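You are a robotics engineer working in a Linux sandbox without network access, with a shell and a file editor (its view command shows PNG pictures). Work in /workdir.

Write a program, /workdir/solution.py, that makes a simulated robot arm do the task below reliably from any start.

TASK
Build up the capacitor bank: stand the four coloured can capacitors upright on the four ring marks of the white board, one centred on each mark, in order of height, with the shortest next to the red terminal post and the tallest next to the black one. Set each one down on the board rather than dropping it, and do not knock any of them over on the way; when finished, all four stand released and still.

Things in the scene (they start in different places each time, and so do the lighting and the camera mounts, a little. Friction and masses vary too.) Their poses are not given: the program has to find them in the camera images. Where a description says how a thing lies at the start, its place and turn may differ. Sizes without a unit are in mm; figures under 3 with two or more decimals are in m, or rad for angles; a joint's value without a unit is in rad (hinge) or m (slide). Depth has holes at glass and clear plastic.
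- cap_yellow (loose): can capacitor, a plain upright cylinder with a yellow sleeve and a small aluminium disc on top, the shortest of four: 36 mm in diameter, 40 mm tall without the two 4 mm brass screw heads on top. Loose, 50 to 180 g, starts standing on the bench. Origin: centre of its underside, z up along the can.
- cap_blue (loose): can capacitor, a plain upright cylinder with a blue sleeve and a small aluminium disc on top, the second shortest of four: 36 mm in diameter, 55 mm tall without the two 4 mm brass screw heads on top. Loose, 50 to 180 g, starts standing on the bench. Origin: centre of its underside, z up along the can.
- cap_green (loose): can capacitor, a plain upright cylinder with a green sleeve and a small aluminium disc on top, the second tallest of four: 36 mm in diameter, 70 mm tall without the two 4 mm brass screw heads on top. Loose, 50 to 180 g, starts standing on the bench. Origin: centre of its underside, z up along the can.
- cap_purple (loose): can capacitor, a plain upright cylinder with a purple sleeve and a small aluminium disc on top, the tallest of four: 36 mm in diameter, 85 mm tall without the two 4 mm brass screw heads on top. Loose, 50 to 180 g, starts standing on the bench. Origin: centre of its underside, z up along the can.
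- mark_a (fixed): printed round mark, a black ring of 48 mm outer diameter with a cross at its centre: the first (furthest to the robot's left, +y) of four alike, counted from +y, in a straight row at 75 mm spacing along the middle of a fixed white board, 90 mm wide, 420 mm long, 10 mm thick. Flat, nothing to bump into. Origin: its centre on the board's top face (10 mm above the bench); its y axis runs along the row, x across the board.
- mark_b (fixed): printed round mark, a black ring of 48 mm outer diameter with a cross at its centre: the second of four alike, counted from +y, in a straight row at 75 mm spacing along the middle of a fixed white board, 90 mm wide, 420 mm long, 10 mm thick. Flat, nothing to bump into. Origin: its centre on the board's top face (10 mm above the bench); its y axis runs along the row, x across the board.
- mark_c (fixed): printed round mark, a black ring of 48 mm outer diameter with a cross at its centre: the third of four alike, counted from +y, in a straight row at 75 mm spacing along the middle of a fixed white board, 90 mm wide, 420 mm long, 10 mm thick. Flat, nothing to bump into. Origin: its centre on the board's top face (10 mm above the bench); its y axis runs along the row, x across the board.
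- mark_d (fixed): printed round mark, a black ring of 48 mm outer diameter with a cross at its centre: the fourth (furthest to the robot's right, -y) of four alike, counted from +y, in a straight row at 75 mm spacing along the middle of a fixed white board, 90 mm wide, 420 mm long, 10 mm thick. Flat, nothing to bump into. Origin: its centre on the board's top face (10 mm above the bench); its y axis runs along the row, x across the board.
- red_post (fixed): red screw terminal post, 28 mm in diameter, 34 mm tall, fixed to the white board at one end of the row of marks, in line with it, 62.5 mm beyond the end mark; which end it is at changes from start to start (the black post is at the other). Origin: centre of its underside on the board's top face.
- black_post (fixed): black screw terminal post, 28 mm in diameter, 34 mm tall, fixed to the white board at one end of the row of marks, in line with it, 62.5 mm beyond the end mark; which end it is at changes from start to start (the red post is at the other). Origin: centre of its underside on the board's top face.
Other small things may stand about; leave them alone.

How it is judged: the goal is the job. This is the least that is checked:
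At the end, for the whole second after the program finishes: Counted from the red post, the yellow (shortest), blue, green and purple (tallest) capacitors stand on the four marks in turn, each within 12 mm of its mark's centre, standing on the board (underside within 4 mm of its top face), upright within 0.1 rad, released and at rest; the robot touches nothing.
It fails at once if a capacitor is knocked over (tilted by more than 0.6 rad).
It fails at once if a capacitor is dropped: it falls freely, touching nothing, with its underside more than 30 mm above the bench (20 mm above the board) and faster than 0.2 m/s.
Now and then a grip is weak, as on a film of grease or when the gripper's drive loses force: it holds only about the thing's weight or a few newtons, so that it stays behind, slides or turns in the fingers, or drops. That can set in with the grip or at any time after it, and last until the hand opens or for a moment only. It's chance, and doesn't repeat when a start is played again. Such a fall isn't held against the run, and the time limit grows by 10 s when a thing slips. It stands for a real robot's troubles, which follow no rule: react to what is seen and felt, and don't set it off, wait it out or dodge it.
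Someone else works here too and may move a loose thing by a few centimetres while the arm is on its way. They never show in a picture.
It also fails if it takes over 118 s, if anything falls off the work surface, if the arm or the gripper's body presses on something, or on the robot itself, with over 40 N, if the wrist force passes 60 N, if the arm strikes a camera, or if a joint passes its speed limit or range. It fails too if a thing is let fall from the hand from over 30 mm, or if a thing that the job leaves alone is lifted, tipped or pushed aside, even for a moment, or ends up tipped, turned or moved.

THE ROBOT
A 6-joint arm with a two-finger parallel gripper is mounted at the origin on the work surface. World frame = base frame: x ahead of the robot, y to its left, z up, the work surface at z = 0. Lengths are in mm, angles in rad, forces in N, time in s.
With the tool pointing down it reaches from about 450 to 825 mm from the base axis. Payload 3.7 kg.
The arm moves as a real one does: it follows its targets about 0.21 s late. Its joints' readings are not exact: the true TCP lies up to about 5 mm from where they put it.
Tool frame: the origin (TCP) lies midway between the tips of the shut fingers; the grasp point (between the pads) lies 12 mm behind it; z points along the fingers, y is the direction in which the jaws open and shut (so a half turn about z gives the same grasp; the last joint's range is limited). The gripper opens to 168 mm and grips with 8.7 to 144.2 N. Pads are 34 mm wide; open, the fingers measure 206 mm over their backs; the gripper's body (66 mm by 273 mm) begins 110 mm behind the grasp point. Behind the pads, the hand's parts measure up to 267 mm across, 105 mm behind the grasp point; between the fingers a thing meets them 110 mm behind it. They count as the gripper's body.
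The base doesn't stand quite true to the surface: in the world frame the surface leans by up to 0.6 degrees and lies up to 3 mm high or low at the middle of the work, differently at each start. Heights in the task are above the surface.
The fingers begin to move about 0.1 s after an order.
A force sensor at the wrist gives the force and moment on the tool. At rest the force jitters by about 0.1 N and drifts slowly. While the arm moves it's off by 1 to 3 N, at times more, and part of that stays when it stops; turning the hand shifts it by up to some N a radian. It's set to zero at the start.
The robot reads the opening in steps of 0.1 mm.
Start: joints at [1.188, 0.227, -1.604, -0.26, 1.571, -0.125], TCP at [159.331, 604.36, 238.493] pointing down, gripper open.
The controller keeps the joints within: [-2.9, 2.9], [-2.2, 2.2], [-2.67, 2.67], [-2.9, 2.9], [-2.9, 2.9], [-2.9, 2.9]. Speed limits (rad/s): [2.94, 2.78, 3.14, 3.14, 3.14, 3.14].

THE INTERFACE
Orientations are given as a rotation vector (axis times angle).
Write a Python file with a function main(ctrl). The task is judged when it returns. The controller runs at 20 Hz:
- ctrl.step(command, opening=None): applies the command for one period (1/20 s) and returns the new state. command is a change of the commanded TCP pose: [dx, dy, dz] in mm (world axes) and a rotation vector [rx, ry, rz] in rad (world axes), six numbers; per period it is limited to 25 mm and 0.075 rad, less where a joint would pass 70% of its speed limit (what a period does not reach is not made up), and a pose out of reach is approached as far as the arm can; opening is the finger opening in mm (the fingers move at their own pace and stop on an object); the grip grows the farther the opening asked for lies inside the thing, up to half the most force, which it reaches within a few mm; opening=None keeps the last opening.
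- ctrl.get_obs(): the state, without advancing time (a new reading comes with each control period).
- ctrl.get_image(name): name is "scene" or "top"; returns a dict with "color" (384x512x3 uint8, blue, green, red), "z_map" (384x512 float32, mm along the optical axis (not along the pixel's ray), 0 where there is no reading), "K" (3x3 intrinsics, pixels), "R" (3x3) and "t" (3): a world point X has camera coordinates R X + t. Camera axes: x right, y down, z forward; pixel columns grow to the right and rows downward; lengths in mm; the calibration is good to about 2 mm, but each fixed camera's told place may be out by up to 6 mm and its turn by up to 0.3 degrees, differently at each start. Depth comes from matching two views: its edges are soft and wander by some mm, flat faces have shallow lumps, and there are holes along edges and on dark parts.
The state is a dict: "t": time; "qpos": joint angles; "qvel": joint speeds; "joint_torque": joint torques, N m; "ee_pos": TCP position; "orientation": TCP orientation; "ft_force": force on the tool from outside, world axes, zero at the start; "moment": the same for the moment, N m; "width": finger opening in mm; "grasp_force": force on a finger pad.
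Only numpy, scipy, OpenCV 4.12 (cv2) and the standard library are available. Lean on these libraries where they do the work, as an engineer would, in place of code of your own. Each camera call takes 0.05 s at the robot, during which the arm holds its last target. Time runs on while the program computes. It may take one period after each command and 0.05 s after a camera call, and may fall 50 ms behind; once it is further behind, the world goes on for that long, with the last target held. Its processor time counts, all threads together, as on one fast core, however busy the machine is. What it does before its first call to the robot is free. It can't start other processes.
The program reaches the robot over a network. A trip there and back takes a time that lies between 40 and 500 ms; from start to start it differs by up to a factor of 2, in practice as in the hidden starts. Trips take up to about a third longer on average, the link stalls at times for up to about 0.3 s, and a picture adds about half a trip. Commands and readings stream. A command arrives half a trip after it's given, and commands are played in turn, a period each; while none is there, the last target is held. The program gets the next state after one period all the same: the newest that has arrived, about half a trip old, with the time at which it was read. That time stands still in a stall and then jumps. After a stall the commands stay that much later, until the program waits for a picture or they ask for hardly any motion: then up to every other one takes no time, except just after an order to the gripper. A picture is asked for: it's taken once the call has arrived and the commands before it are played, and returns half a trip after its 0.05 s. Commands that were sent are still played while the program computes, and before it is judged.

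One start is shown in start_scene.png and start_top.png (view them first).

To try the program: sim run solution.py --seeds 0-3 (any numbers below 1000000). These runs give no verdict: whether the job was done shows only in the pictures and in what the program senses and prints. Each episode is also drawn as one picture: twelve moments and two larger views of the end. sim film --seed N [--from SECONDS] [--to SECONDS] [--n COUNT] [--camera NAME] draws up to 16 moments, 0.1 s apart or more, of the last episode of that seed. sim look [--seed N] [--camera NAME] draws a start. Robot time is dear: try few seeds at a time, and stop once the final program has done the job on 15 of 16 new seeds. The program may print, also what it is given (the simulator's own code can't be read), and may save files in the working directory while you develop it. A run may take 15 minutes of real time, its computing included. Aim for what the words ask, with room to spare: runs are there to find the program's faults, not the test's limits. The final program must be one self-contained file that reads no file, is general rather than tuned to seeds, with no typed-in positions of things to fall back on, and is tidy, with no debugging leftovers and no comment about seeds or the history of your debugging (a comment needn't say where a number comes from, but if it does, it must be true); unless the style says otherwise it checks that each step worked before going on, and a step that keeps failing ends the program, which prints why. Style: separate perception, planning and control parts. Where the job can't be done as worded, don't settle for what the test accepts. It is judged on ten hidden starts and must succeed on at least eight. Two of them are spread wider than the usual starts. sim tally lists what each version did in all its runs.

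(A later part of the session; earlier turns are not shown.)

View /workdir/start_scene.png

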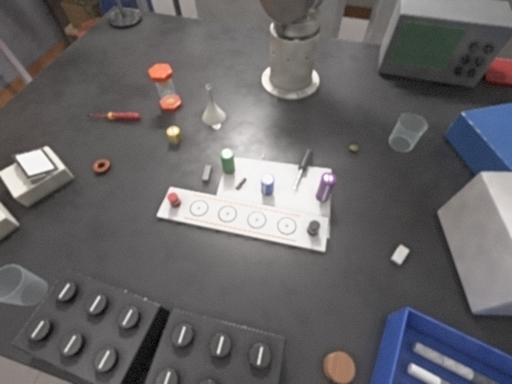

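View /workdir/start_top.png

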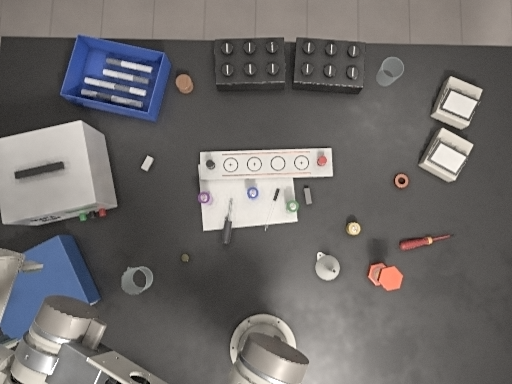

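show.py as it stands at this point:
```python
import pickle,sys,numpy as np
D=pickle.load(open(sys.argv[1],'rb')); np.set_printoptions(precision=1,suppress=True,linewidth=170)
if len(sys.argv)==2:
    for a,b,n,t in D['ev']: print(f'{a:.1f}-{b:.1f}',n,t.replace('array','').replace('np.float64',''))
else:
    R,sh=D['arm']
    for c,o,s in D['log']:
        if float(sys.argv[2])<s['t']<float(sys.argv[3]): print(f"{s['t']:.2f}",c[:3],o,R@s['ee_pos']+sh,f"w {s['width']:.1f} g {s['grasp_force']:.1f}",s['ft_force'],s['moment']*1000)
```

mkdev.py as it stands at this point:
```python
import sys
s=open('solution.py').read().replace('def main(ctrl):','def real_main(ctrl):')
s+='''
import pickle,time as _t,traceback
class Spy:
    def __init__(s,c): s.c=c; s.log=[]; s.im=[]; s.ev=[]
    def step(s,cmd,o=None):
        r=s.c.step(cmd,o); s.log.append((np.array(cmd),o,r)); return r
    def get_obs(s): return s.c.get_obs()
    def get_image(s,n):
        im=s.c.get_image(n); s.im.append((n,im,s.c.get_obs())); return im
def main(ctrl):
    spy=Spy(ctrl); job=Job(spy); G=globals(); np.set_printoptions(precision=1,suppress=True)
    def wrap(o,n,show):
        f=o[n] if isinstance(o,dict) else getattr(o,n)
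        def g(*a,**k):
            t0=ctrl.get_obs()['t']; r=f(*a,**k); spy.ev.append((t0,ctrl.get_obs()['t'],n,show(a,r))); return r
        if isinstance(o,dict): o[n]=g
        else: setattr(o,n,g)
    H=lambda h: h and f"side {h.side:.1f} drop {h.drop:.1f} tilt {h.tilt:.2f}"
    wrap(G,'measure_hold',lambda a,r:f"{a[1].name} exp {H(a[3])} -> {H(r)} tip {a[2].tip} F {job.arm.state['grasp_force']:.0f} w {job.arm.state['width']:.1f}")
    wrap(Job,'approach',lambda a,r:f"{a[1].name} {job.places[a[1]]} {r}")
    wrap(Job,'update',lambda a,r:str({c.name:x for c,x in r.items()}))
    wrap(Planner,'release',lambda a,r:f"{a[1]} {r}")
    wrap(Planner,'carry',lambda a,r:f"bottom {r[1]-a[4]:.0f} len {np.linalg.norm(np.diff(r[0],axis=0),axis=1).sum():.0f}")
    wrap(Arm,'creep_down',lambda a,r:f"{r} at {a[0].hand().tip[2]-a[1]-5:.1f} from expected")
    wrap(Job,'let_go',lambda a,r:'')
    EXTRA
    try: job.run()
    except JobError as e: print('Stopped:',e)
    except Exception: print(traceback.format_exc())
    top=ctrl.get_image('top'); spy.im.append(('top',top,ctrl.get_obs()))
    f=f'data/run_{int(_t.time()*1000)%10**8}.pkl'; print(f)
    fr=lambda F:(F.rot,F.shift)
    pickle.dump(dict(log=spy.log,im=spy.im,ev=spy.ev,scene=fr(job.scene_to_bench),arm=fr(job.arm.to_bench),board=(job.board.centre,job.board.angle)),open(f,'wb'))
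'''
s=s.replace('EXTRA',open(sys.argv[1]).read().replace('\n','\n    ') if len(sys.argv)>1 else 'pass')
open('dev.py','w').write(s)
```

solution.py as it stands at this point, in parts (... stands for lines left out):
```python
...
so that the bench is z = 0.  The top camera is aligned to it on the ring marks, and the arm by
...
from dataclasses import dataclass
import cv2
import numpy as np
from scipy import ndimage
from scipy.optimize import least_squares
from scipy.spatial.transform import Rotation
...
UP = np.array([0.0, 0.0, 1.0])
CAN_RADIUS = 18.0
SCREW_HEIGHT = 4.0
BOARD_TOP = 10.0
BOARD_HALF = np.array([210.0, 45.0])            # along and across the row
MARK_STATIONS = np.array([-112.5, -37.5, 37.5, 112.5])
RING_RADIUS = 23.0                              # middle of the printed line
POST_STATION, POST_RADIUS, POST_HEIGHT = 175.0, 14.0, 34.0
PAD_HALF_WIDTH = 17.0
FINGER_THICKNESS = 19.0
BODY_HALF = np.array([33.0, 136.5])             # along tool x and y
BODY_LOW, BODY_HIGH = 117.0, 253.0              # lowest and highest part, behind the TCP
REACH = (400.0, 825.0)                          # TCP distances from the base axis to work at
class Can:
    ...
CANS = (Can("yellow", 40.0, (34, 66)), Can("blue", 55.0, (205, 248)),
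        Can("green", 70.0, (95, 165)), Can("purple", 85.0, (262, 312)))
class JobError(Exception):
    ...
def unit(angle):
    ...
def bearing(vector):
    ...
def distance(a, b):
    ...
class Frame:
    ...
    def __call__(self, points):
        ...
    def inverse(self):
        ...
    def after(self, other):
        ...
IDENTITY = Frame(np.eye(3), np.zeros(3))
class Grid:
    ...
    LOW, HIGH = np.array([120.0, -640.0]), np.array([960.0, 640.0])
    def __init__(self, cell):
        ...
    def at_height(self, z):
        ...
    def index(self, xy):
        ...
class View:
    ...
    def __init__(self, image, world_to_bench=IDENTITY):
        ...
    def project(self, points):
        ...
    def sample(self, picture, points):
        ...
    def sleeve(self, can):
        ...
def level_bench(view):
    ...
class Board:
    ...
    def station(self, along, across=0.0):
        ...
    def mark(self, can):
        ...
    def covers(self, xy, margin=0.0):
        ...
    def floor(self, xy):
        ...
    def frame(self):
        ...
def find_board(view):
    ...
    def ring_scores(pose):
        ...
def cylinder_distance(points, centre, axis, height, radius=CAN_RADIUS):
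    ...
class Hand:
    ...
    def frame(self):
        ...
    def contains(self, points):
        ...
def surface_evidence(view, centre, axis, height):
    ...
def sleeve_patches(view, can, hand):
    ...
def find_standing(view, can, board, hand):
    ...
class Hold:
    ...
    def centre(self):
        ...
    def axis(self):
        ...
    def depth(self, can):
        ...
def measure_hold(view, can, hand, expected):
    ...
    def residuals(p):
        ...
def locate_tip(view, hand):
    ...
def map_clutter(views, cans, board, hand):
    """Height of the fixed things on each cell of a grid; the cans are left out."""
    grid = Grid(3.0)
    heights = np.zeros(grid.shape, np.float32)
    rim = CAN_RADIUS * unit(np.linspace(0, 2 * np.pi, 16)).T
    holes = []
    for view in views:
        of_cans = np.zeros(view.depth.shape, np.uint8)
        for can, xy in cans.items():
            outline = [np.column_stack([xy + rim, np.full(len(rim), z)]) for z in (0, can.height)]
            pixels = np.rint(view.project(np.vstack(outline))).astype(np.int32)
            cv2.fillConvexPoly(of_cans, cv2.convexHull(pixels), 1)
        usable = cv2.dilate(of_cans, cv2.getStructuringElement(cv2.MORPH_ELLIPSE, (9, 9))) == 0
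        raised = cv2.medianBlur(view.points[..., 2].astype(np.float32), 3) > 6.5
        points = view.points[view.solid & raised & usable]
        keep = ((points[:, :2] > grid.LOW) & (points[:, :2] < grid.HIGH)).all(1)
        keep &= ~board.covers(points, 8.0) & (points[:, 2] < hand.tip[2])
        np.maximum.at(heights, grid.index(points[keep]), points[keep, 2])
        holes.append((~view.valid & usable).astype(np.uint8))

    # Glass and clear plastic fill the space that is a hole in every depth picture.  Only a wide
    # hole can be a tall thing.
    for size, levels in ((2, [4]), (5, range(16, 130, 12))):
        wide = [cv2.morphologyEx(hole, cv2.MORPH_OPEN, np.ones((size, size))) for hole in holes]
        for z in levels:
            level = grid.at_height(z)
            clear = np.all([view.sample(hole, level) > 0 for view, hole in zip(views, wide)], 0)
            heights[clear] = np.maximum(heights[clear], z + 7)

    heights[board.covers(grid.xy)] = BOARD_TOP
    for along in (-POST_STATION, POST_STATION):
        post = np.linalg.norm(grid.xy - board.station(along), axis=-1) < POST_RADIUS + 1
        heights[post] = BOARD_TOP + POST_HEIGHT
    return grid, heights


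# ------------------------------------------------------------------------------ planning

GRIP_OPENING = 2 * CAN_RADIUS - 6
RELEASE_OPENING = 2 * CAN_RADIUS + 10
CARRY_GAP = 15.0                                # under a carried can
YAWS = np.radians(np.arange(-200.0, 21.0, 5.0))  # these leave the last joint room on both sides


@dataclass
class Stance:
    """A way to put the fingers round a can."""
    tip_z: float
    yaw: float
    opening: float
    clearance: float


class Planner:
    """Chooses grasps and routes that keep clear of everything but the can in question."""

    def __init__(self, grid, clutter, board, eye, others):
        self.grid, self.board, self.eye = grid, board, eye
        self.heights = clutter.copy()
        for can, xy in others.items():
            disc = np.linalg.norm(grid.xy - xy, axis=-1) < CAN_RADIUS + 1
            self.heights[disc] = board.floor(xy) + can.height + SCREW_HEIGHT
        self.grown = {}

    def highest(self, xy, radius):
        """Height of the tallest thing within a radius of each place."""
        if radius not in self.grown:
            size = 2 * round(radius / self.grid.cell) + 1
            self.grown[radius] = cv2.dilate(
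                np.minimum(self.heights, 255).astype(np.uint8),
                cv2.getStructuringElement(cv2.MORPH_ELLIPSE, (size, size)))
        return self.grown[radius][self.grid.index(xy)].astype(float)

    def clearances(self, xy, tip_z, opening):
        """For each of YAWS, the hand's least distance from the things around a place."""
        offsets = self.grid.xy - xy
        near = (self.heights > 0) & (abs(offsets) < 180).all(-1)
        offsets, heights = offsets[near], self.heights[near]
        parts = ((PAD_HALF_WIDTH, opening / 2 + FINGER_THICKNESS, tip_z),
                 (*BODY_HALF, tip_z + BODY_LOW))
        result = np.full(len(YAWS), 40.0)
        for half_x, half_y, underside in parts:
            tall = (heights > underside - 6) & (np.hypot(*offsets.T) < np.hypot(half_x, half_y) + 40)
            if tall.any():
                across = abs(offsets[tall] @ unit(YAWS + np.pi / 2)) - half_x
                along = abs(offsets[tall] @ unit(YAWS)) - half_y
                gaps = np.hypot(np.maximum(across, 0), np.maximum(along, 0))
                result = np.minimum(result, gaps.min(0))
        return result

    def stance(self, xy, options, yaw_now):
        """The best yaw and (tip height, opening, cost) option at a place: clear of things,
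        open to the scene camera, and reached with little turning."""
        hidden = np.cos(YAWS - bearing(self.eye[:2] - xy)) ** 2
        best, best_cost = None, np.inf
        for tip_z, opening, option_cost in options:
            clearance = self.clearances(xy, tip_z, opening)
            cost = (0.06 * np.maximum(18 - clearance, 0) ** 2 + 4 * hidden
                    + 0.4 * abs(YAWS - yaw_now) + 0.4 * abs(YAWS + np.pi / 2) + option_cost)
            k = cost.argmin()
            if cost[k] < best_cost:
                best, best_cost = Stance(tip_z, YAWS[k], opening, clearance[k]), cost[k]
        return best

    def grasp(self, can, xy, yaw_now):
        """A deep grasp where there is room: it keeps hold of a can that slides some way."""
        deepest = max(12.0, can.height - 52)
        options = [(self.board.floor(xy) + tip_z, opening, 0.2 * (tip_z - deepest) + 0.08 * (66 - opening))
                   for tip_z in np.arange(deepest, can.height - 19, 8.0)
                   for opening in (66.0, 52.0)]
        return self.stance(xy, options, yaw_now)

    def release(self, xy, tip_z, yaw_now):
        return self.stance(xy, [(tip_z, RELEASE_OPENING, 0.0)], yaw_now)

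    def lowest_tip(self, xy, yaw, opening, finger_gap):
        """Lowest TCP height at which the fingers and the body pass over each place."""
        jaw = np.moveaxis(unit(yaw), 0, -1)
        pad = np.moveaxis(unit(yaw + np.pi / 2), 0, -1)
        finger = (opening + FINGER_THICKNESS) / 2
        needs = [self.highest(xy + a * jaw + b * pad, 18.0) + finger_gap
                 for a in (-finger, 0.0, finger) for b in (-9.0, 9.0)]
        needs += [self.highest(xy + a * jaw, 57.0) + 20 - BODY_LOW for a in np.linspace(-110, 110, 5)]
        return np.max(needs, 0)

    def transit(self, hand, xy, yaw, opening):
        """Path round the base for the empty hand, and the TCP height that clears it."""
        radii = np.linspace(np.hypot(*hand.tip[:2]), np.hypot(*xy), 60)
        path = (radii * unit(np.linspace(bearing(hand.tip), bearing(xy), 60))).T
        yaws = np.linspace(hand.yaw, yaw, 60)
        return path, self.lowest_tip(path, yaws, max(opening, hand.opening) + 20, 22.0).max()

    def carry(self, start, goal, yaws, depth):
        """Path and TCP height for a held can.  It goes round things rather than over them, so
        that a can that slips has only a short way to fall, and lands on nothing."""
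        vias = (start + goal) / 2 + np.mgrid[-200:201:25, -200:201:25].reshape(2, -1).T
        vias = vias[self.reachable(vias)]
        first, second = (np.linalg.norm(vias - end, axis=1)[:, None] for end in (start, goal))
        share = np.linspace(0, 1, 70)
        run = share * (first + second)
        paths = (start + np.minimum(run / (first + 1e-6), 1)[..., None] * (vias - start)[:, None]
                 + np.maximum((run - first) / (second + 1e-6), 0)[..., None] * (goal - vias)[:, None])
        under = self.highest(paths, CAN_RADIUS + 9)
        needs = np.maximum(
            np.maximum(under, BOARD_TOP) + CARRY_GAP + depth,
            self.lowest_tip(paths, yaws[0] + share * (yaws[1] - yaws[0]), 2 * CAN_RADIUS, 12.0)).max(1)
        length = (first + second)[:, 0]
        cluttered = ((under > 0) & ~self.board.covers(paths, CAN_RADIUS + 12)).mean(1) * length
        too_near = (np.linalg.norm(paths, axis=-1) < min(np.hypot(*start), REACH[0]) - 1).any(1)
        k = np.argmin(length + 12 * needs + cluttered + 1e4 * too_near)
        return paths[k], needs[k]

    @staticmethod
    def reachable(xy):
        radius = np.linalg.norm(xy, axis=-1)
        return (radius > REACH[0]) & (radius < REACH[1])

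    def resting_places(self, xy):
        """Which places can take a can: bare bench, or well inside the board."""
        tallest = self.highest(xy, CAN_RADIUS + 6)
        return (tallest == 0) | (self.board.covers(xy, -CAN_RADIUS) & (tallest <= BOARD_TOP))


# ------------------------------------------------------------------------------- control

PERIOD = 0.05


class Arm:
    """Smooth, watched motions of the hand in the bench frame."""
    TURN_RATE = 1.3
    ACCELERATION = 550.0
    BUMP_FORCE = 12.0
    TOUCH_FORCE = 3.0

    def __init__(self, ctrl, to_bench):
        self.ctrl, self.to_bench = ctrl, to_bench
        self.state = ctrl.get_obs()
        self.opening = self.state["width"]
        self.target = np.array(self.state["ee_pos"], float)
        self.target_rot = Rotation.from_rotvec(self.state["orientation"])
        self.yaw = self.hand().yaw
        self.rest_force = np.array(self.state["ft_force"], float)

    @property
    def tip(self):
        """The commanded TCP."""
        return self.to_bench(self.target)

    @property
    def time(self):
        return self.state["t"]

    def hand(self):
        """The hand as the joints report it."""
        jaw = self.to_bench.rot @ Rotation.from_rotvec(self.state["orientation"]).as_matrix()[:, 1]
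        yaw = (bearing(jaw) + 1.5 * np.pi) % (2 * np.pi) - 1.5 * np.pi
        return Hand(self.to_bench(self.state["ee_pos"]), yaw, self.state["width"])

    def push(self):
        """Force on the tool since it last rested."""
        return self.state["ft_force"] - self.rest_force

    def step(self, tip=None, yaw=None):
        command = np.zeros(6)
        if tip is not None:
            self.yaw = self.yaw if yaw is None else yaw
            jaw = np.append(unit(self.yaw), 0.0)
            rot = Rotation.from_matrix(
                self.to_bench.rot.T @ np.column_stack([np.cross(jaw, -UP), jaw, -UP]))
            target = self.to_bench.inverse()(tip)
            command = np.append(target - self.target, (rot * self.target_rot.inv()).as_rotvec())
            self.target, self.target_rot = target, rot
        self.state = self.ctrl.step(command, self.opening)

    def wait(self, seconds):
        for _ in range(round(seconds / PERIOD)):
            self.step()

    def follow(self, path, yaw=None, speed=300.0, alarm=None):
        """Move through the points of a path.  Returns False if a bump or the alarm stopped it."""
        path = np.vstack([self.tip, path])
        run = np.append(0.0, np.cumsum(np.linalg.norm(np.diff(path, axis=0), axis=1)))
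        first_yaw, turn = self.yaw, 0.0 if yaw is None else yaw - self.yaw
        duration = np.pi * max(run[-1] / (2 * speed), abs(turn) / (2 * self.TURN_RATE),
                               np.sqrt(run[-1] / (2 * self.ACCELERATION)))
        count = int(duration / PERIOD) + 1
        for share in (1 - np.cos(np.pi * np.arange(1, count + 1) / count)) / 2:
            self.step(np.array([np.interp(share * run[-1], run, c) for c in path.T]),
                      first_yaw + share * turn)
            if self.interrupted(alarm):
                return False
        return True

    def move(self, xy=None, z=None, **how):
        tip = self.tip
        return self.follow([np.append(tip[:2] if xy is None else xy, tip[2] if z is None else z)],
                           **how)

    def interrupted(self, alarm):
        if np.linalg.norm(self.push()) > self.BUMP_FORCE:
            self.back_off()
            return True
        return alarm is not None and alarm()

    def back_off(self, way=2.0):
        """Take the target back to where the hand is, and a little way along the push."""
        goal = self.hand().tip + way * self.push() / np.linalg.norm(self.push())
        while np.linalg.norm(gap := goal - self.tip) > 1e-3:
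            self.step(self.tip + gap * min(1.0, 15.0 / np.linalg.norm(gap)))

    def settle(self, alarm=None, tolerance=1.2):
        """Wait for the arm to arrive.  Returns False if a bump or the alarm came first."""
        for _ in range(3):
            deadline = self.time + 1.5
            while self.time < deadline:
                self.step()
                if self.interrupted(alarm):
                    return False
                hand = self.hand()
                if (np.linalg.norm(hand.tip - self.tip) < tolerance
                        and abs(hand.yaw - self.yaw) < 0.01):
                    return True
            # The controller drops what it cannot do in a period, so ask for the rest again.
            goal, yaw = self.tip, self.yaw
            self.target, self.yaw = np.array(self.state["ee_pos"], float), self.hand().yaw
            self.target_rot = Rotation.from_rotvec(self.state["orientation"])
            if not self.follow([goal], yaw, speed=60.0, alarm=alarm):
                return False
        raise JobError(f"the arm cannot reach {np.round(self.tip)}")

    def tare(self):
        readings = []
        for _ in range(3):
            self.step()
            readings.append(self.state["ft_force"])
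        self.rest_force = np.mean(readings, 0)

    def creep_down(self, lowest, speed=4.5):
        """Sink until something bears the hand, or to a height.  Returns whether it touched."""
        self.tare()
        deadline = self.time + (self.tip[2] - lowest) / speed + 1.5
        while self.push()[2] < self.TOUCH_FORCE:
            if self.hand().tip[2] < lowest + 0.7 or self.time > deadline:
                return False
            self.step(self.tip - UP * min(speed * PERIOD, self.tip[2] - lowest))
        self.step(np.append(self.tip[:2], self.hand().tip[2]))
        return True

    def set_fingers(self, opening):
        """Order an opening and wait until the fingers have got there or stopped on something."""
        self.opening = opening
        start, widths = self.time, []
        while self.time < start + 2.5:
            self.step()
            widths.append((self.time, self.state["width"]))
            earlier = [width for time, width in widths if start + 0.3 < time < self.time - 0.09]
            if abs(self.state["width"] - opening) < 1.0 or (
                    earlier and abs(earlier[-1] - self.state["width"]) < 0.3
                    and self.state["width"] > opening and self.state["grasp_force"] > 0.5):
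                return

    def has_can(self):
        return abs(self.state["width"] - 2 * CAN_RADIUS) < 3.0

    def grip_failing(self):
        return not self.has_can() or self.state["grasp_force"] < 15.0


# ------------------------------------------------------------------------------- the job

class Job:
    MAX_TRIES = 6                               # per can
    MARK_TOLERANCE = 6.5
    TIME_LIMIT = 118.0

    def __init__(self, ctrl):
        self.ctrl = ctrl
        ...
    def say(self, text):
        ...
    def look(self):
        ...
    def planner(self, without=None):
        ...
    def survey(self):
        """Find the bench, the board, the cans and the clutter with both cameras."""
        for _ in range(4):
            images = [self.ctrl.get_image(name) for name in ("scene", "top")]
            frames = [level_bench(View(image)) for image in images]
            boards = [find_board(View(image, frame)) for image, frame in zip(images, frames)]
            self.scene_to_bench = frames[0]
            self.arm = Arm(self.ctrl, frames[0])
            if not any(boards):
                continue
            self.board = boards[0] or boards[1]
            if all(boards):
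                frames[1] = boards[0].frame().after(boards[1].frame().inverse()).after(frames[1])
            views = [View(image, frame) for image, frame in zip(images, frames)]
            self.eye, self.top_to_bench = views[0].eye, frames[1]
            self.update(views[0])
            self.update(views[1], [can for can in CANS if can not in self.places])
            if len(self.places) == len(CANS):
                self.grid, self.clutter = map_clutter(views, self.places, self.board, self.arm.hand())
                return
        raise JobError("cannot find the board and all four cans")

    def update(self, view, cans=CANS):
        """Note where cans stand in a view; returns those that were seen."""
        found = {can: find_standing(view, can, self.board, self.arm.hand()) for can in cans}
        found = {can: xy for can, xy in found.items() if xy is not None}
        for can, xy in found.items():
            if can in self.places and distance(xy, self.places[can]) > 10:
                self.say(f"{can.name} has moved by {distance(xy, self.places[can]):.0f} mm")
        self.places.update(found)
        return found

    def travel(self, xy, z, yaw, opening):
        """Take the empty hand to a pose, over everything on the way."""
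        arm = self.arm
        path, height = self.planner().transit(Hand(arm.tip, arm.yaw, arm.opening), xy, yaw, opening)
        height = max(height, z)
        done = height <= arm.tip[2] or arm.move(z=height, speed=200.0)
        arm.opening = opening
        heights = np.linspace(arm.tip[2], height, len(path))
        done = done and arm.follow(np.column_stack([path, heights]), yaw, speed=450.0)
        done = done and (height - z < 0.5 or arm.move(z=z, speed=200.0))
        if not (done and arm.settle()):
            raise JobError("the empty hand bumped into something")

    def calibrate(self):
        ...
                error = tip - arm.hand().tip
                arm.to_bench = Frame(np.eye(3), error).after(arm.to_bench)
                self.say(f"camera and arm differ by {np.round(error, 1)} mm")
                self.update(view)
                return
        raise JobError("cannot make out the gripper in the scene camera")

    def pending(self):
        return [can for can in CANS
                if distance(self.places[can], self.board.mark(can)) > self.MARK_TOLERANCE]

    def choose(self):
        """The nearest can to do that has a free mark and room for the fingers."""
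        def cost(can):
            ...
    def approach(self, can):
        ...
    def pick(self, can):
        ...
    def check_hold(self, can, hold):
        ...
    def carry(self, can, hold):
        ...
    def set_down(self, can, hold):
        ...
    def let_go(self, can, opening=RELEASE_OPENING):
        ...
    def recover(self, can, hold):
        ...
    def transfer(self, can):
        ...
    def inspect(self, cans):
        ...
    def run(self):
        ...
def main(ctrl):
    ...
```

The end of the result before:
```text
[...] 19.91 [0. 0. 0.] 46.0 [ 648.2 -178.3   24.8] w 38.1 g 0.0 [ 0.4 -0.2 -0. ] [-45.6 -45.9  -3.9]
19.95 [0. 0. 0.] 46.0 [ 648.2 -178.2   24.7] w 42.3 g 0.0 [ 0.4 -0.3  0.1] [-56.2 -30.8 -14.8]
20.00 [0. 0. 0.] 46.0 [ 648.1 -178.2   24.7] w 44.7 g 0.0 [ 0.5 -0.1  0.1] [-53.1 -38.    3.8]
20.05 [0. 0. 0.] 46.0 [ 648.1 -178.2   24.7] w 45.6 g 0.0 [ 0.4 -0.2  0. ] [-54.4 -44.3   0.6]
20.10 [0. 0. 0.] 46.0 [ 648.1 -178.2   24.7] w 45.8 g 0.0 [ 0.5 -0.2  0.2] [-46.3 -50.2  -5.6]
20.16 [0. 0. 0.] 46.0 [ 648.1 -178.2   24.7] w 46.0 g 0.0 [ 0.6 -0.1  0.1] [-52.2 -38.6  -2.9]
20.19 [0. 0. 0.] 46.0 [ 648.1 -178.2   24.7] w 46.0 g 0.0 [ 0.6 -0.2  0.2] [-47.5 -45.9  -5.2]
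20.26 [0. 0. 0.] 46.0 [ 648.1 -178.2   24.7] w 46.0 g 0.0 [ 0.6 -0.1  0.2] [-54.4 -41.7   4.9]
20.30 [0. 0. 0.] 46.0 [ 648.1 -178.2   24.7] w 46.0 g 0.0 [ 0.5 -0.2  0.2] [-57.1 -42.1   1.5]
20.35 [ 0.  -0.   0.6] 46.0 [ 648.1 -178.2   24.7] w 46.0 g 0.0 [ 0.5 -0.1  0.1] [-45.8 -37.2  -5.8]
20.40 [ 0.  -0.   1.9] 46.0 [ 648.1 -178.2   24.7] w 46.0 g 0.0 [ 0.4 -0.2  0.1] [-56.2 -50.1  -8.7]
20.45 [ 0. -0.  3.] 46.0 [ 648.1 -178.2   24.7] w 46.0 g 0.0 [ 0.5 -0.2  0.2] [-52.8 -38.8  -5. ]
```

```bash
cd /workdir; cat > an.py <<'E'
from solution import *
import pickle,sys
np.set_printoptions(precision=1,suppress=True,linewidth=170)
def load(f):
    D=pickle.load(open(f,'rb')); D['S']=Frame(*D['scene']); D['A']=Frame(*D['arm']); D['B']=Board(*D['board']); return D
def hand(D,s):
    a=Arm.__new__(Arm); a.state=s; a.to_bench=D['A']; return a.hand()
def weak(D):
    out=[];t0=None;prev=False
    for c,o,s in D['log']:
        if o is None or o>36: t0=None; prev=False; continue
        if t0 is None and s['grasp_force']>0.5 and s['width']<36.5: t0=s['t']; p0=s['ee_pos']
        if t0 is not None:
            w=s['grasp_force']<45 and s['t']>t0+.04
            if w and not prev: out.append([round(s['t'],1),round(s['t']-t0,2),s['ee_pos']-p0,0,99])
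            if w: out[-1][3]=round(s['t']-out[-1][0],1); out[-1][4]=round(min(out[-1][4],s['grasp_force']),1)
            prev=w
    return out
if __name__=='__main__':
  for f in sys.argv[1:]:
    D=load(f); print(f,weak(D))
    for n,im,s in D['im'][2:]:
        if n!='scene':continue
        v=View(im,D['S']); h=hand(D,s); t=locate_tip(v,h)
        if t is not None: print('  ',round(s['t']),h.tip,round(np.degrees(h.yaw)),t-h.tip)
    print([find_standing(v,c,D['B'],h)-D['B'].mark(c) for c in CANS])
E
python3 an.py data/run_17117051.pkl data/run_17060955.pkl data/run_17059318.pkl data/run_17002807.pkl;  python3 show.py data/run_17059318.pkl 35.5 37.9
```

```text
data/run_17117051.pkl [[10.6, 0.24, array([ 0., -0.,  0.]), 9.1, 18.0], [58.7, 0.2, array([ 0., -0.,  0.]), 4.2, 3.4]]
   5 [558.5 -61.1 139.2] -11 [ 0.2  0.3 -0. ]
[array([-1.8,  3. ]), array([-1.4,  3.3]), array([-3. ,  4.2]), array([-0.2,  2. ])]
data/run_17060955.pkl [[37.2, 0.2, array([ 0., -0.,  0.]), 2.6, 8.4], [46.5, 0.55, array([-1.3,  0.9,  8.1]), 0.0, 9.3]]
   5 [551.6 -26.2 133.8] -18 [ 0.  -0.4 -0. ]
[array([2.7, 3. ]), array([-0.2,  1.4]), array([1.2, 1.1]), array([1.4, 1.5])]
data/run_17059318.pkl [[36.0, 0.31, array([ 0., -0., -0.]), 1.8, 11.8]]
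   5 [559.8  -2.5 132. ] -23 [ 0.1  0.1 -0. ]
[array([0.8, 2.6]), array([-0.9, -0.5]), array([1.8, 1.2]), array([0.5, 0.7])]
data/run_17002807.pkl [[9.8, 0.2, array([-0.,  0., -0.]), 3.0, 7.0]]
   5 [531.7  27.4 130.2] -26 [-0.  -0.1 -0.1]
[array([0.2, 0.9]), array([ 2.4, -0.6]), array([ 1.2, -1.4]), array([ 0.8, -2. ])]
35.54 [0. 0. 0.] 30.0 [378.9 247.   18.6] w 57.5 g 0.0 [-0.1  1.2  0.1] [ -1.6 -13.9 -13.4]
35.59 [0. 0. 0.] 30.0 [378.9 247.   18.6] w 50.4 g 0.0 [-0.2  1.1  0.2] [ -4.1 -10.7  -1. ]
35.65 [0. 0. 0.] 30.0 [378.9 247.   18.5] w 41.5 g 0.0 [-0.1  1.1 -0. ] [  4.2 -19.3 -14.9]
35.69 [0. 0. 0.] 30.0 [378.9 247.   18.5] w 35.5 g 28.6 [-1.9  3.7  1.1] [278.6 248.7 -30.5]
35.74 [0. 0. 0.] 30.0 [378.9 247.   18.5] w 35.0 g 72.1 [-0.4  1.   0.1] [-27.7 -20.  -22.1]
35.79 [0. 0. 0.] 30.0 [378.9 247.   18.5] w 35.0 g 72.1 [-0.3  0.9  0.2] [-33.5  -8.1  -4.9]
35.85 [0. 0. 0.] 30.0 [378.9 247.   18.5] w 35.0 g 72.1 [-0.2  1.1  0.1] [-22.1 -19.7 -13.1]
35.89 [0.  0.  0.6] 30.0 [378.9 247.   18.5] w 35.0 g 72.1 [-0.2  1.1  0.2] [-29.6 -19.7 -14. ]
35.94 [0.  0.  1.9] 30.0 [378.9 247.   18.5] w 35.0 g 72.1 [-0.2  1.   0.1] [-22.7 -24.1 -10.6]
36.00 [0. 0. 3.] 30.0 [378.9 247.   18.5] w 35.6 g 18.7 [-0.4  1.  -0.5] [ -9.   13.8 -10.2]
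36.04 [0.  0.  3.9] 30.0 [378.9 247.   18.5] w 35.8 g 12.8 [-0.3  1.1 -0.4] [  0.1   1.7 -15.8]
36.10 [0. 0. 0.] 30.0 [378.7 246.9  18.5] w 35.8 g 11.9 [ 0.2  1.3 -0. ] [  75.  -118.7  -13.7]
36.13 [0. 0. 0.] 30.0 [378.2 246.7  18.6] w 35.8 g 11.9 [-0.2  1.  -1.9] [ 19.5 -41.5 -14.8]
36.19 [0. 0. 0.] 30.0 [377.3 246.3  19.5] w 35.8 g 11.8 [-0.6  0.9 -2.3] [  2.2  11.3 -25.2]
36.24 [0. 0. 0.] 30.0 [377.2 246.2  21.5] w 35.8 g 11.8 [-0.6  0.4 -1. ] [-26.5  50.4 -17.1]
36.29 [0. 0. 0.] 30.0 [377.9 246.5  24.2] w 35.8 g 11.8 [-0.5  0.6 -0.1] [-10.2  17.2 -17.4]
36.34 [0. 0. 0.] 30.0 [378.9 247.   26.6] w 35.8 g 11.8 [-0.1  1.6 -0. ] [ 22.2 -34.1 -20.1]
36.54 [0. 0. 0.] 30.0 [379.2 247.1  28.1] w 35.8 g 11.8 [-0.1  1.4  0.8] [111.2 -86.8 -10.4]
36.60 [0. 0. 0.] 30.0 [379.1 247.   28. ] w 35.8 g 11.8 [-0.   1.5  0.9] [127.8 -77.3 -13.7]
36.65 [0. 0. 0.] 30.0 [379. 247.  28.] w 35.8 g 11.8 [-0.3  1.4  0.9] [127.  -86.2 -21.2]
36.69 [0. 0. 0.] 30.0 [379.  247.   27.9] w 35.8 g 11.8 [-0.1  1.3  0.7] [120.7 -91.9 -13.5]
36.75 [-0.  -0.  -0.2] 30.0 [378.9 247.   27.9] w 35.8 g 11.8 [0.1 1.4 1. ] [134.  -76.4 -15.3]
36.78 [-0.  -0.  -0.2] 30.0 [378.9 247.   27.9] w 35.8 g 11.8 [0.  1.4 0.9] [120.4 -81.9 -13.7]
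36.85 [-0.  -0.  -0.2] 30.0 [378.9 247.   27.9] w 35.8 g 11.8 [-0.1  1.5  0.9] [124.4 -73.3 -21.1]
36.90 [-0.  -0.  -0.2] 30.0 [378.9 247.   27.9] w 35.8 g 11.8 [-0.   1.4  1. ] [125.5 -83.7  -7.7]
36.95 [-0.  -0.  -0.2] 30.0 [378.9 246.9  27.8] w 35.8 g 11.8 [-0.1  1.4  1.3] [138.4 -78.5  -3.7]
36.99 [-0.  -0.  -0.2] 30.0 [378.8 246.9  27.6] w 35.8 g 11.8 [-0.3  1.4  0.9] [128.8 -48.3 -15.9]
37.04 [-0.  -0.  -0.2] 30.0 [378.8 246.9  27.5] w 35.8 g 11.8 [-0.4  1.3  1.1] [ 94.5   5.6 -12.1]
37.09 [-0.  -0.  -0.2] 30.0 [378.9 246.9  27.3] w 35.8 g 11.8 [-0.4  1.1  1.1] [ 14.5  14.9 -13.5]
37.14 [-0.  -0.  -0.2] 30.0 [378.9 246.9  27. ] w 35.8 g 11.8 [-0.3  0.7  1. ] [-35.6  21.7  -8. ]
37.19 [-0.  -0.  -0.2] 30.0 [378.9 247.   26.8] w 35.8 g 11.8 [-0.2  0.5  1.2] [-76.4   4.5  -7.4]
37.25 [-0.  -0.  -0.2] 30.0 [379.  247.   26.6] w 35.8 g 11.8 [-0.5  0.7  1. ] [-85.5  10.9  -7.4]
37.29 [-0.  -0.  -0.2] 30.0 [379.1 247.   26.4] w 35.8 g 11.8 [-0.6  0.7  1. ] [-78.2  13.4 -20.8]
37.34 [-0.  -0.  -0.2] 30.0 [379.1 247.   26.3] w 35.8 g 11.8 [-0.4  0.9  1. ] [-82.9  28.3  -6.8]
37.40 [-0.  -0.  -0.2] 30.0 [379.2 247.1  26.1] w 35.8 g 11.8 [-0.4  0.9  0.8] [-82.8  26.9  -9.1]
37.45 [-0.  -0.  -0.1] 30.0 [379.3 247.1  25.9] w 35.8 g 11.8 [-0.3  0.8  1. ] [-73.4  22.5 -15. ]
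37.50 [0. 0. 0.] 30.0 [379.3 247.1  25.7] w 35.8 g 11.8 [-0.6  0.7  1. ] [-83.8  25.2 -15.6]
37.55 [0. 0. 0.] 30.0 [379.4 247.2  25.5] w 35.8 g 11.8 [-0.4  0.9  1.2] [-68.3  -4.6 -11.3]
37.60 [0. 0. 0.] 30.0 [379.3 247.1  25.3] w 35.8 g 11.8 [-0.2  0.9  1. ] [-12.5 -59.4 -18.5]
37.64 [0. 0. 0.] 30.0 [379.3 247.1  25.1] w 35.8 g 11.8 [-0.3  1.2  1. ] [100.2 -73.1 -11.7]
37.69 [ 0.  0. -0.] 30.0 [379.2 247.1  25. ] w 35.8 g 11.8 [-0.1  1.6  0.9] [126.7 -81.2  -9.8]
37.75 [0. 0. 0.] 30.0 [379.1 247.1  24.9] w 35.8 g 11.8 [-0.3  1.5  0.9] [132.7 -92.2 -15.6]
37.79 [0. 0. 0.] 30.0 [379.1 247.   24.9] w 35.8 g 11.8 [-0.2  1.5  1. ] [126.7 -79.2 -12.3]
37.85 [0. 0. 0.] 46.0 [379.1 247.   24.9] w 35.8 g 11.8 [-0.1  1.4  0.9] [123.8 -97.3 -17.1]
```

```bash
cd /workdir; python3 - <<'E'
s=open('solution.py').read()
def rep(a,b):
    global s
    assert s.count(a)==1,(s.count(a),a); s=s.replace(a,b)
def between(a,b,new):
    global s
    i=s.index(a); j=s.index(b,i); s=s[:i]+new+s[j:]

rep('''        self.heights = clutter.copy()
        for can, xy in others.items():
            disc = np.linalg.norm(grid.xy - xy, axis=-1) < CAN_RADIUS + 1
            self.heights[disc] = board.floor(xy) + can.height + SCREW_HEIGHT
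''','''        self.heights = clutter.copy()
        self.cans = [(xy, board.floor(xy) + can.height + SCREW_HEIGHT) for can, xy in others.items()]
        for xy, top in self.cans:
            self.heights[np.linalg.norm(grid.xy - xy, axis=-1) < CAN_RADIUS + 1] = top
''')
rep('''        return path, self.lowest_tip(path, yaws, max(opening, hand.opening) + 20, 22.0).max()
''','''        needs = self.lowest_tip(path, yaws, max(opening, hand.opening) + 20, 18.0)
        return path, max(needs.max(), self.over_cans(path))

    def over_cans(self, path):
        """TCP height that clears the cans near a path, even if one has been moved a little."""
        return max([top + 16 for xy, top in self.cans
                    if np.linalg.norm(path - xy, axis=-1).min() < 125], default=0.0)
''')
rep('''        k = np.argmin(length + 12 * needs + cluttered + 1e4 * too_near)
''','''        crowded = sum(np.maximum(95 - np.linalg.norm(paths - xy, axis=-1).min(1), 0)
                      for xy, _ in self.cans if not self.board.covers(xy))
        k = np.argmin(length + 12 * needs + cluttered + 2.5 * crowded + 1e4 * too_near)
''')
rep("TURN_RATE = 1.3\n    ACCELERATION = 550.0\n    BUMP_FORCE = 12.0\n    TOUCH_FORCE = 3.0",
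    "TURN_RATE = 1.2\n    ACCELERATION = 600.0\n    BUMP_FORCE = 10.0\n    TOUCH_FORCE = 2.0\n    FIRM_GRIP = 45.0                            # a sound grip reads half of 144 N")
between("        duration = np.pi * max(","            self.step(np.array([np.interp",'''        cruise = max(run[-1] / speed, abs(turn) / self.TURN_RATE,
                     np.sqrt(1.5 * run[-1] / self.ACCELERATION), PERIOD)
        ramp = max(1.5 * run[-1] / cruise / self.ACCELERATION, 0.3 * abs(turn) / cruise)
        bell = np.sin(np.linspace(0, np.pi, int(ramp / PERIOD) + 3))[1:-1]
        pace = np.convolve(np.ones(int(np.ceil(cruise / PERIOD))), bell)
        for share in np.cumsum(pace) / pace.sum():
''')
between("    def interrupted(","    def settle(",'''    def interrupted(self, alarm):
        """On a bump or an alarm, stop where the hand is rather than where its target has got to."""
        push = np.linalg.norm(self.push())
        if push > self.BUMP_FORCE:
            self.retarget(self.hand().tip + 2.0 * self.push() / push)
        elif alarm is not None and alarm():
            self.retarget(self.hand().tip)
        else:
            return False
        return True

    def retarget(self, goal):
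        while np.linalg.norm(gap := goal - self.tip) > 1e-3:
            self.step(self.tip + gap * min(1.0, 15.0 / np.linalg.norm(gap)))

''')
between("    def creep_down(","    def set_fingers(",'''    def lower(self, expected, speed=5.0):
        """Sink until something bears the hand, which should be near a height.  Returns whether
        it did; under a weak grip the can may slide in the fingers instead."""
        self.tare()

        def borne():
            return self.push()[2] > 2 * self.TOUCH_FORCE

        if self.tip[2] > expected + 7:
            if not (self.move(z=expected + 5.5, speed=35.0, alarm=borne) and self.settle(borne)):
                return True
            self.tare()
        lowest = expected - 4.5
        for _ in range(int(max(self.tip[2] - lowest, 0) / speed / PERIOD) + 9):
            self.step(self.tip - UP * np.clip(self.tip[2] - lowest, 0, speed * PERIOD))
            if self.push()[2] > self.TOUCH_FORCE:
                self.retarget(np.append(self.tip[:2], self.hand().tip[2]))
                return True
        return False

''')
rep('self.state["grasp_force"] < 15.0','self.state["grasp_force"] < self.FIRM_GRIP')
between("    MAX_TRIES = 6","    def say(",'''    MAX_GRIPS = 7                               # per can
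    MARK_TOLERANCE = 6.0                        # keeps a can inside its ring
    LAST_TOUCH_UP = 100.0                       # any later, a small correction would overrun

    def __init__(self, ctrl):
        self.ctrl = ctrl
        self.places = {}
        self.hidden = set()                     # cans that only the top camera has seen
        self.unchecked = {}                     # cans set down and not seen since: where aimed
        self.board_bias = np.zeros(2)           # how far from the aim cans come to stand
        self.grips = dict.fromkeys(CANS, 0)

''')
rep('''            self.update(views[1], [can for can in CANS if can not in self.places])
''','''            self.hidden = set(self.update(views[1], [can for can in CANS if can not in self.places]))
''')
rep('''        self.places.update(found)
''','''            if can in self.unchecked:
                miss = xy - self.unchecked.pop(can)
                if np.hypot(*miss) < 14:
                    self.board_bias += 0.7 * (miss - self.board_bias)
        self.places.update(found)
        self.hidden -= set(found)
''')
rep("speed=450.0","speed=380.0")
between("    def pending(","def main(",'''    def miss(self, can):
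        return distance(self.places[can], self.board.mark(can))

    def pending(self):
        tolerance = self.MARK_TOLERANCE if self.arm.time < self.LAST_TOUCH_UP else 10.0
        return [can for can in CANS if self.miss(can) > tolerance]

    def choose(self):
        """The nearest can to do that is in plain view, with a free mark and room for the fingers."""
        def cost(can):
            xy = self.places[can]
            blocked = any(distance(place, self.board.mark(can)) < 2 * CAN_RADIUS + 12
                          for other, place in self.places.items() if other is not can)
            room = self.planner(can).grasp(can, xy, self.arm.yaw).clearance
            return (distance(xy, self.arm.tip) + 60 * max(14 - room, 0)
                    + 2000 * (can in self.hidden) + 1e4 * blocked)
        return min(self.pending(), key=cost)

    def approach(self, can):
        """Hover over a can until a fresh look agrees with the plan; returns the grasp."""
        for _ in range(5):
            xy, before = self.places[can], dict(self.places)
            grasp = self.planner(can).grasp(can, xy, self.arm.yaw)
            hover = self.planner().over_cans(xy)
            self.travel(xy, hover, grasp.yaw, grasp.opening)
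            if can not in self.update(self.look()):
                self.inspect([can])
                self.travel(self.places[can], hover, grasp.yaw, grasp.opening)
            if all(distance(self.places[other], before[other]) < 8 for other in CANS):
                if grasp.clearance < 3:
                    raise JobError(f"no room for the fingers round {can.name}")
                return grasp
        raise JobError(f"{can.name} does not stay in one place")

    def grip(self, can, tip_z):
        """Bring the open fingers down round a can and shut them.  Returns how the can sits in
        the hand, or None if it was not between the fingers."""
        arm = self.arm
        self.grips[can] += 1
        if self.grips[can] > self.MAX_GRIPS:
            raise JobError(f"{can.name} is not in place after {self.MAX_GRIPS} grips")
        arm.tare()
        if not (arm.move(self.places[can]) and arm.move(z=tip_z, speed=75.0) and arm.settle()):
            return None
        self.update(self.look(), [can])
        xy = self.places[can]
        if distance(xy, arm.tip) > 8:
            return None
        arm.set_fingers(GRIP_OPENING)
        middle = np.append(xy, self.board.floor(xy) + can.height / 2)
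        side, _, up = arm.hand().frame().inverse()(middle)
        return Hold(side, -up) if arm.has_can() else None

    def check_hold(self, can, hold, sound):
        """Look at the held can and at the others.  Returns how it sits, and whether the grip is
        still sound."""
        view = self.look()
        self.update(view, [other for other in CANS if other is not can])
        seen = measure_hold(view, can, self.arm.hand(), hold) or hold
        sound = (sound and not self.arm.grip_failing() and seen.drop < hold.drop + 6
                 and abs(seen.tilt - hold.tilt) < 0.2)
        return (hold if sound else seen), sound

    def carry(self, can, hold):
        """Take the held can over its mark, checking it after the lift, before the board's edge
        and over the mark.  Returns how it sits and whether it got there in a sound grip."""
        arm, mark = self.arm, self.board.mark(can)
        for stage in ("lift", "edge", "mark"):
            planner = self.planner(can)
            release = planner.release(mark, BOARD_TOP + hold.depth(can), arm.yaw)
            if release.clearance < 3 or arm.grip_failing():
                return hold, False
            goal = mark - self.board_bias - hold.side * unit(release.yaw - np.pi / 2)
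            path, height = planner.carry(arm.tip[:2], goal, (arm.yaw, release.yaw), hold.depth(can))
            last = {"lift": 0, "mark": len(path) - 1,
                    "edge": np.argmax(self.board.covers(path, CAN_RADIUS + 8)) - 1}[stage]
            if stage == "edge" and (last < 0 or distance(path[0], path[last]) < 30):
                continue
            yaw = arm.yaw + (release.yaw - arm.yaw) * last / (len(path) - 1)
            leg = np.column_stack([path, np.full(len(path), height)])[:last + 1]
            moved = (arm.move(z=max(height, arm.tip[2]), speed=80.0, alarm=arm.grip_failing)
                     and arm.follow(leg, yaw, speed=120.0, alarm=arm.grip_failing)
                     and arm.settle(arm.grip_failing))
            if not moved:
                arm.settle()
            hold, sound = self.check_hold(can, hold, moved)
            if not sound:
                return hold, False
        return hold, True

    def set_down(self, can, hold):
        """Lower the held can until it stands, and open the fingers."""
        arm = self.arm
        xy = arm.hand().frame()(hold.centre())[:2]
        touched = arm.lower(self.board.floor(xy) + hold.depth(can))
        if not (touched or arm.grip_failing()):
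            self.say(f"felt no touch under {can.name}")
        arm.set_fingers(RELEASE_OPENING)
        self.places[can] = xy

    def withdraw(self, can):
        """Lift the open fingers clear of a can."""
        arm = self.arm
        arm.tare()
        if not arm.move(z=max(self.planner().over_cans(self.places[can]), arm.tip[2]), speed=130.0):
            raise JobError(f"the fingers caught on something when leaving {can.name}")

    def put_aside(self, can, hold):
        """Stand a can that is not held soundly at the nearest free place."""
        arm, planner = self.arm, self.planner(can)
        xy = arm.hand().frame()(hold.centre())[:2]
        if arm.tip[2] - hold.depth(can) > self.board.floor(xy) + 4:
            shift = planner.way_to_rest(arm.hand(), xy, hold.depth(can))
            if shift is None:
                raise JobError(f"no free place to put {can.name} down")
            if shift.any():
                arm.move(arm.tip[:2] + shift, speed=50.0)
                arm.settle()
                hold, _ = self.check_hold(can, hold, False)
        self.set_down(can, hold)

    def regrip(self, can, grip_height):
        """Grip a can that stands between the open fingers anew, if it still needs moving."""
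        arm = self.arm
        if can not in self.update(self.look()) or can not in self.pending():
            return None
        xy = self.places[can]
        tip_z = self.board.floor(xy) + grip_height
        if distance(xy, arm.tip) > 6 or self.planner(can).room(xy, tip_z, arm.yaw) < 6:
            return None
        return self.grip(can, tip_z)

    def transfer(self, can):
        """Pick a can up and stand it on its mark, gripping it anew whenever the grip fails."""
        arm = self.arm
        grasp = self.approach(can)
        if can not in self.pending():
            return
        grip_height = grasp.tip_z - self.board.floor(self.places[can])
        hold = self.grip(can, grasp.tip_z)
        while hold is not None:
            hold, arrived = self.carry(can, hold)
            if arrived:
                self.set_down(can, hold)
                self.unchecked[can] = self.places[can]
                self.withdraw(can)
                self.say(f"{can.name} set down on its mark")
                return
            self.say(f"{can.name} is not held soundly")
            if arm.has_can():
                self.put_aside(can, hold)
            else:
                arm.set_fingers(RELEASE_OPENING)
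                self.places[can] = arm.tip[:2]
            hold = self.regrip(can, grip_height)
        arm.set_fingers(max(arm.opening, RELEASE_OPENING))
        self.withdraw(can)
        arm.settle()
        if can not in self.update(self.look()):
            self.inspect([can])

    def inspect(self, cans):
        """Take the hand out of the way and find cans afresh."""
        arm, missing = self.arm, list(cans)
        for angle in (bearing(arm.tip), -0.75 * (np.sign(arm.tip[1]) or 1.0)):
            xy = 480.0 * unit(angle)
            self.travel(xy, 190.0, bearing(self.eye[:2] - xy) - np.pi / 2, 66.0)
            seen = self.update(self.look())
            missing = [can for can in missing if can not in seen]
            if not missing:
                return
        seen = self.update(View(self.ctrl.get_image("top"), self.top_to_bench), missing)
        self.hidden |= set(seen)
        for can in missing:
            if can not in seen:
                raise JobError(f"{can.name} is not to be seen standing; it may have fallen over")

    def run(self):
        self.survey()
        self.calibrate()
        for _ in range(4 * len(CANS)):
            if not self.pending():
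                self.inspect(CANS)
            if not self.pending():
                self.say("done; mm from the marks: "
                         + ", ".join(f"{can.name} {self.miss(can):.1f}" for can in CANS))
                return
            self.transfer(self.choose())
        raise JobError("the cans do not stay on their marks")


''')
between("    def resting_places(","\n\n# ----",'''    def room(self, xy, tip_z, yaw):
        """Clearance of the released fingers at one yaw."""
        return np.interp(yaw, YAWS, self.clearances(xy, tip_z, RELEASE_OPENING))

    def way_to_rest(self, hand, xy, depth):
        """The least level shift that takes a held can from xy to bare bench or well onto the
        board, or None."""
        shifts = np.mgrid[-80:81:4, -80:81:4].reshape(2, -1).T
        shifts = shifts[np.argsort(np.hypot(*shifts.T))]
        tallest = self.highest(xy + shifts, CAN_RADIUS + 4)
        free = (tallest == 0) | (self.board.covers(xy + shifts, -CAN_RADIUS) & (tallest <= BOARD_TOP))
        for shift in shifts[free][:60]:
            way = xy + np.linspace(0, 1, 20)[1:, None] * shift
            passable = self.highest(way, CAN_RADIUS).max() < hand.tip[2] - depth
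            tip_z = self.board.floor(xy + shift) + depth
            if passable and self.room(hand.tip[:2] + shift, tip_z, hand.yaw) > 4:
                return shift
        return None
''')
open('solution.py','w').write(s)
d=open('mkdev.py').read()
d=d.replace('''wrap(Arm,'creep_down',lambda a,r:f"{r} at {a[0].hand().tip[2]-a[1]-5:.1f} from expected")''','''wrap(Arm,'lower',lambda a,r:f"{r} at {a[0].hand().tip[2]-a[1]:.1f} from expected")''').replace("wrap(Job,'let_go',lambda a,r:'')","wrap(Job,'withdraw',lambda a,r:'');wrap(Job,'grip',lambda a,r:H(r));wrap(Planner,'way_to_rest',lambda a,r:str(r))")
open('mkdev.py','w').write(d)
E
python3 mkdev.py; sim run dev.py --seeds 2-5 | tee last.txt; python3 an.py $(grep -o 'data/run.*pkl' last.txt)
```

```text
seed 2: ran (64.49 s, 1.66 s of it while the program computed)
  peaks (forces smoothed over 0.04 s; joint_speed as a share of its limit): {'wrist_N': 12.37, 'joint_speed': 0.38}; upsets: ['cap_yellow was moved 19 mm at 4.7 s']
  printed:
      5.4 s  camera and arm differ by [-4.3  3.5 -0.4] mm
      5.4 s  yellow has moved by 16 mm
     17.6 s  green set down on its mark
     31.0 s  purple set down on its mark
     44.6 s  yellow set down on its mark
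     60.3 s  blue set down on its mark
     62.9 s  done; mm from the marks: yellow 2.7, blue 2.7, green 2.7, purple 1.4
    data/run_17290756.pkl
seed 3: ran (74.66 s, 1.72 s of it while the program computed)
  peaks (forces smoothed over 0.04 s; joint_speed as a share of its limit): {'wrist_N': 17.91, 'joint_speed': 0.4}; upsets: ['cap_yellow was moved 25 mm at 2.8 s']
  printed:
      5.8 s  camera and arm differ by [-3.2  1.1  1.5] mm
      5.8 s  yellow has moved by 25 mm
     18.6 s  purple set down on its mark
     33.3 s  yellow set down on its mark
     39.5 s  blue is not held soundly
     53.8 s  blue set down on its mark
     70.3 s  green set down on its mark
     73.1 s  done; mm from the marks: yellow 2.3, blue 2.3, green 0.7, purple 2.6
    data/run_17296295.pkl
seed 4: ran (69.59 s, 1.64 s of it while the program computed)
  peaks (forces smoothed over 0.04 s; joint_speed as a share of its limit): {'wrist_N': 10.81, 'joint_speed': 0.47}
  printed:
      6.0 s  camera and arm differ by [-4.1  1.5  7.5] mm
     18.8 s  green set down on its mark
     32.8 s  yellow set down on its mark
     47.9 s  purple set down on its mark
     62.6 s  blue set down on its mark
     67.9 s  done; mm from the marks: yellow 1.8, blue 1.2, green 4.4, purple 4.7
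    data/run_17292884.pkl
seed 5: ran (74.9 s, 1.8 s of it while the program computed)
  peaks (forces smoothed over 0.04 s; joint_speed as a share of its limit): {'wrist_N': 11.0, 'joint_speed': 0.45}
  printed:
      7.3 s  camera and arm differ by [-0.7 -0.4  4. ] mm
     20.2 s  purple set down on its mark
     36.1 s  green set down on its mark
     51.0 s  blue set down on its mark
     70.3 s  yellow set down on its mark
     73.4 s  done; mm from the marks: yellow 0.6, blue 1.3, green 3.6, purple 3.9
    data/run_17294812.pkl
seed 2 drawn, picture: /workdir/pics/film_27_2.png
seed 3 drawn, picture: /workdir/pics/film_27_3.png
seed 4 drawn, picture: /workdir/pics/film_27_4.png
seed 5 drawn, picture: /workdir/pics/film_27_5.png
4 run
data/run_17290756.pkl []
   5 [491.9 -59.1 130.3] -17 [-0.1 -0.1  0. ]
[array([2.2, 1.5]), array([-2.4, -1.3]), array([2.7, 0.2]), array([-1.2,  0.7])]
data/run_17296295.pkl [[39.0, 0.75, array([ 0.6, -0.4, 24. ]), 3.4, 32.5]]
   6 [530.   22.4 132.2] -28 [ 0.1  0.  -0.1]
[array([2.3, 0.3]), array([-2.1, -1. ]), array([0.1, 0.7]), array([1.9, 1.7])]
data/run_17292884.pkl []
   6 [502.7 -63.3 138.2] -15 [ 0.1  0.  -0. ]
Traceback (most recent call last):
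  File "/workdir/an.py", line 26, in <module>
    print([find_standing(v,c,D['B'],h)-D['B'].mark(c) for c in CANS])
           ~~~~~~~~~~~~~~~~~~~~~~~~~~~^~~~~~~~~~~~~~~
TypeError: unsupported operand type(s) for -: 'NoneType' and 'float'
```

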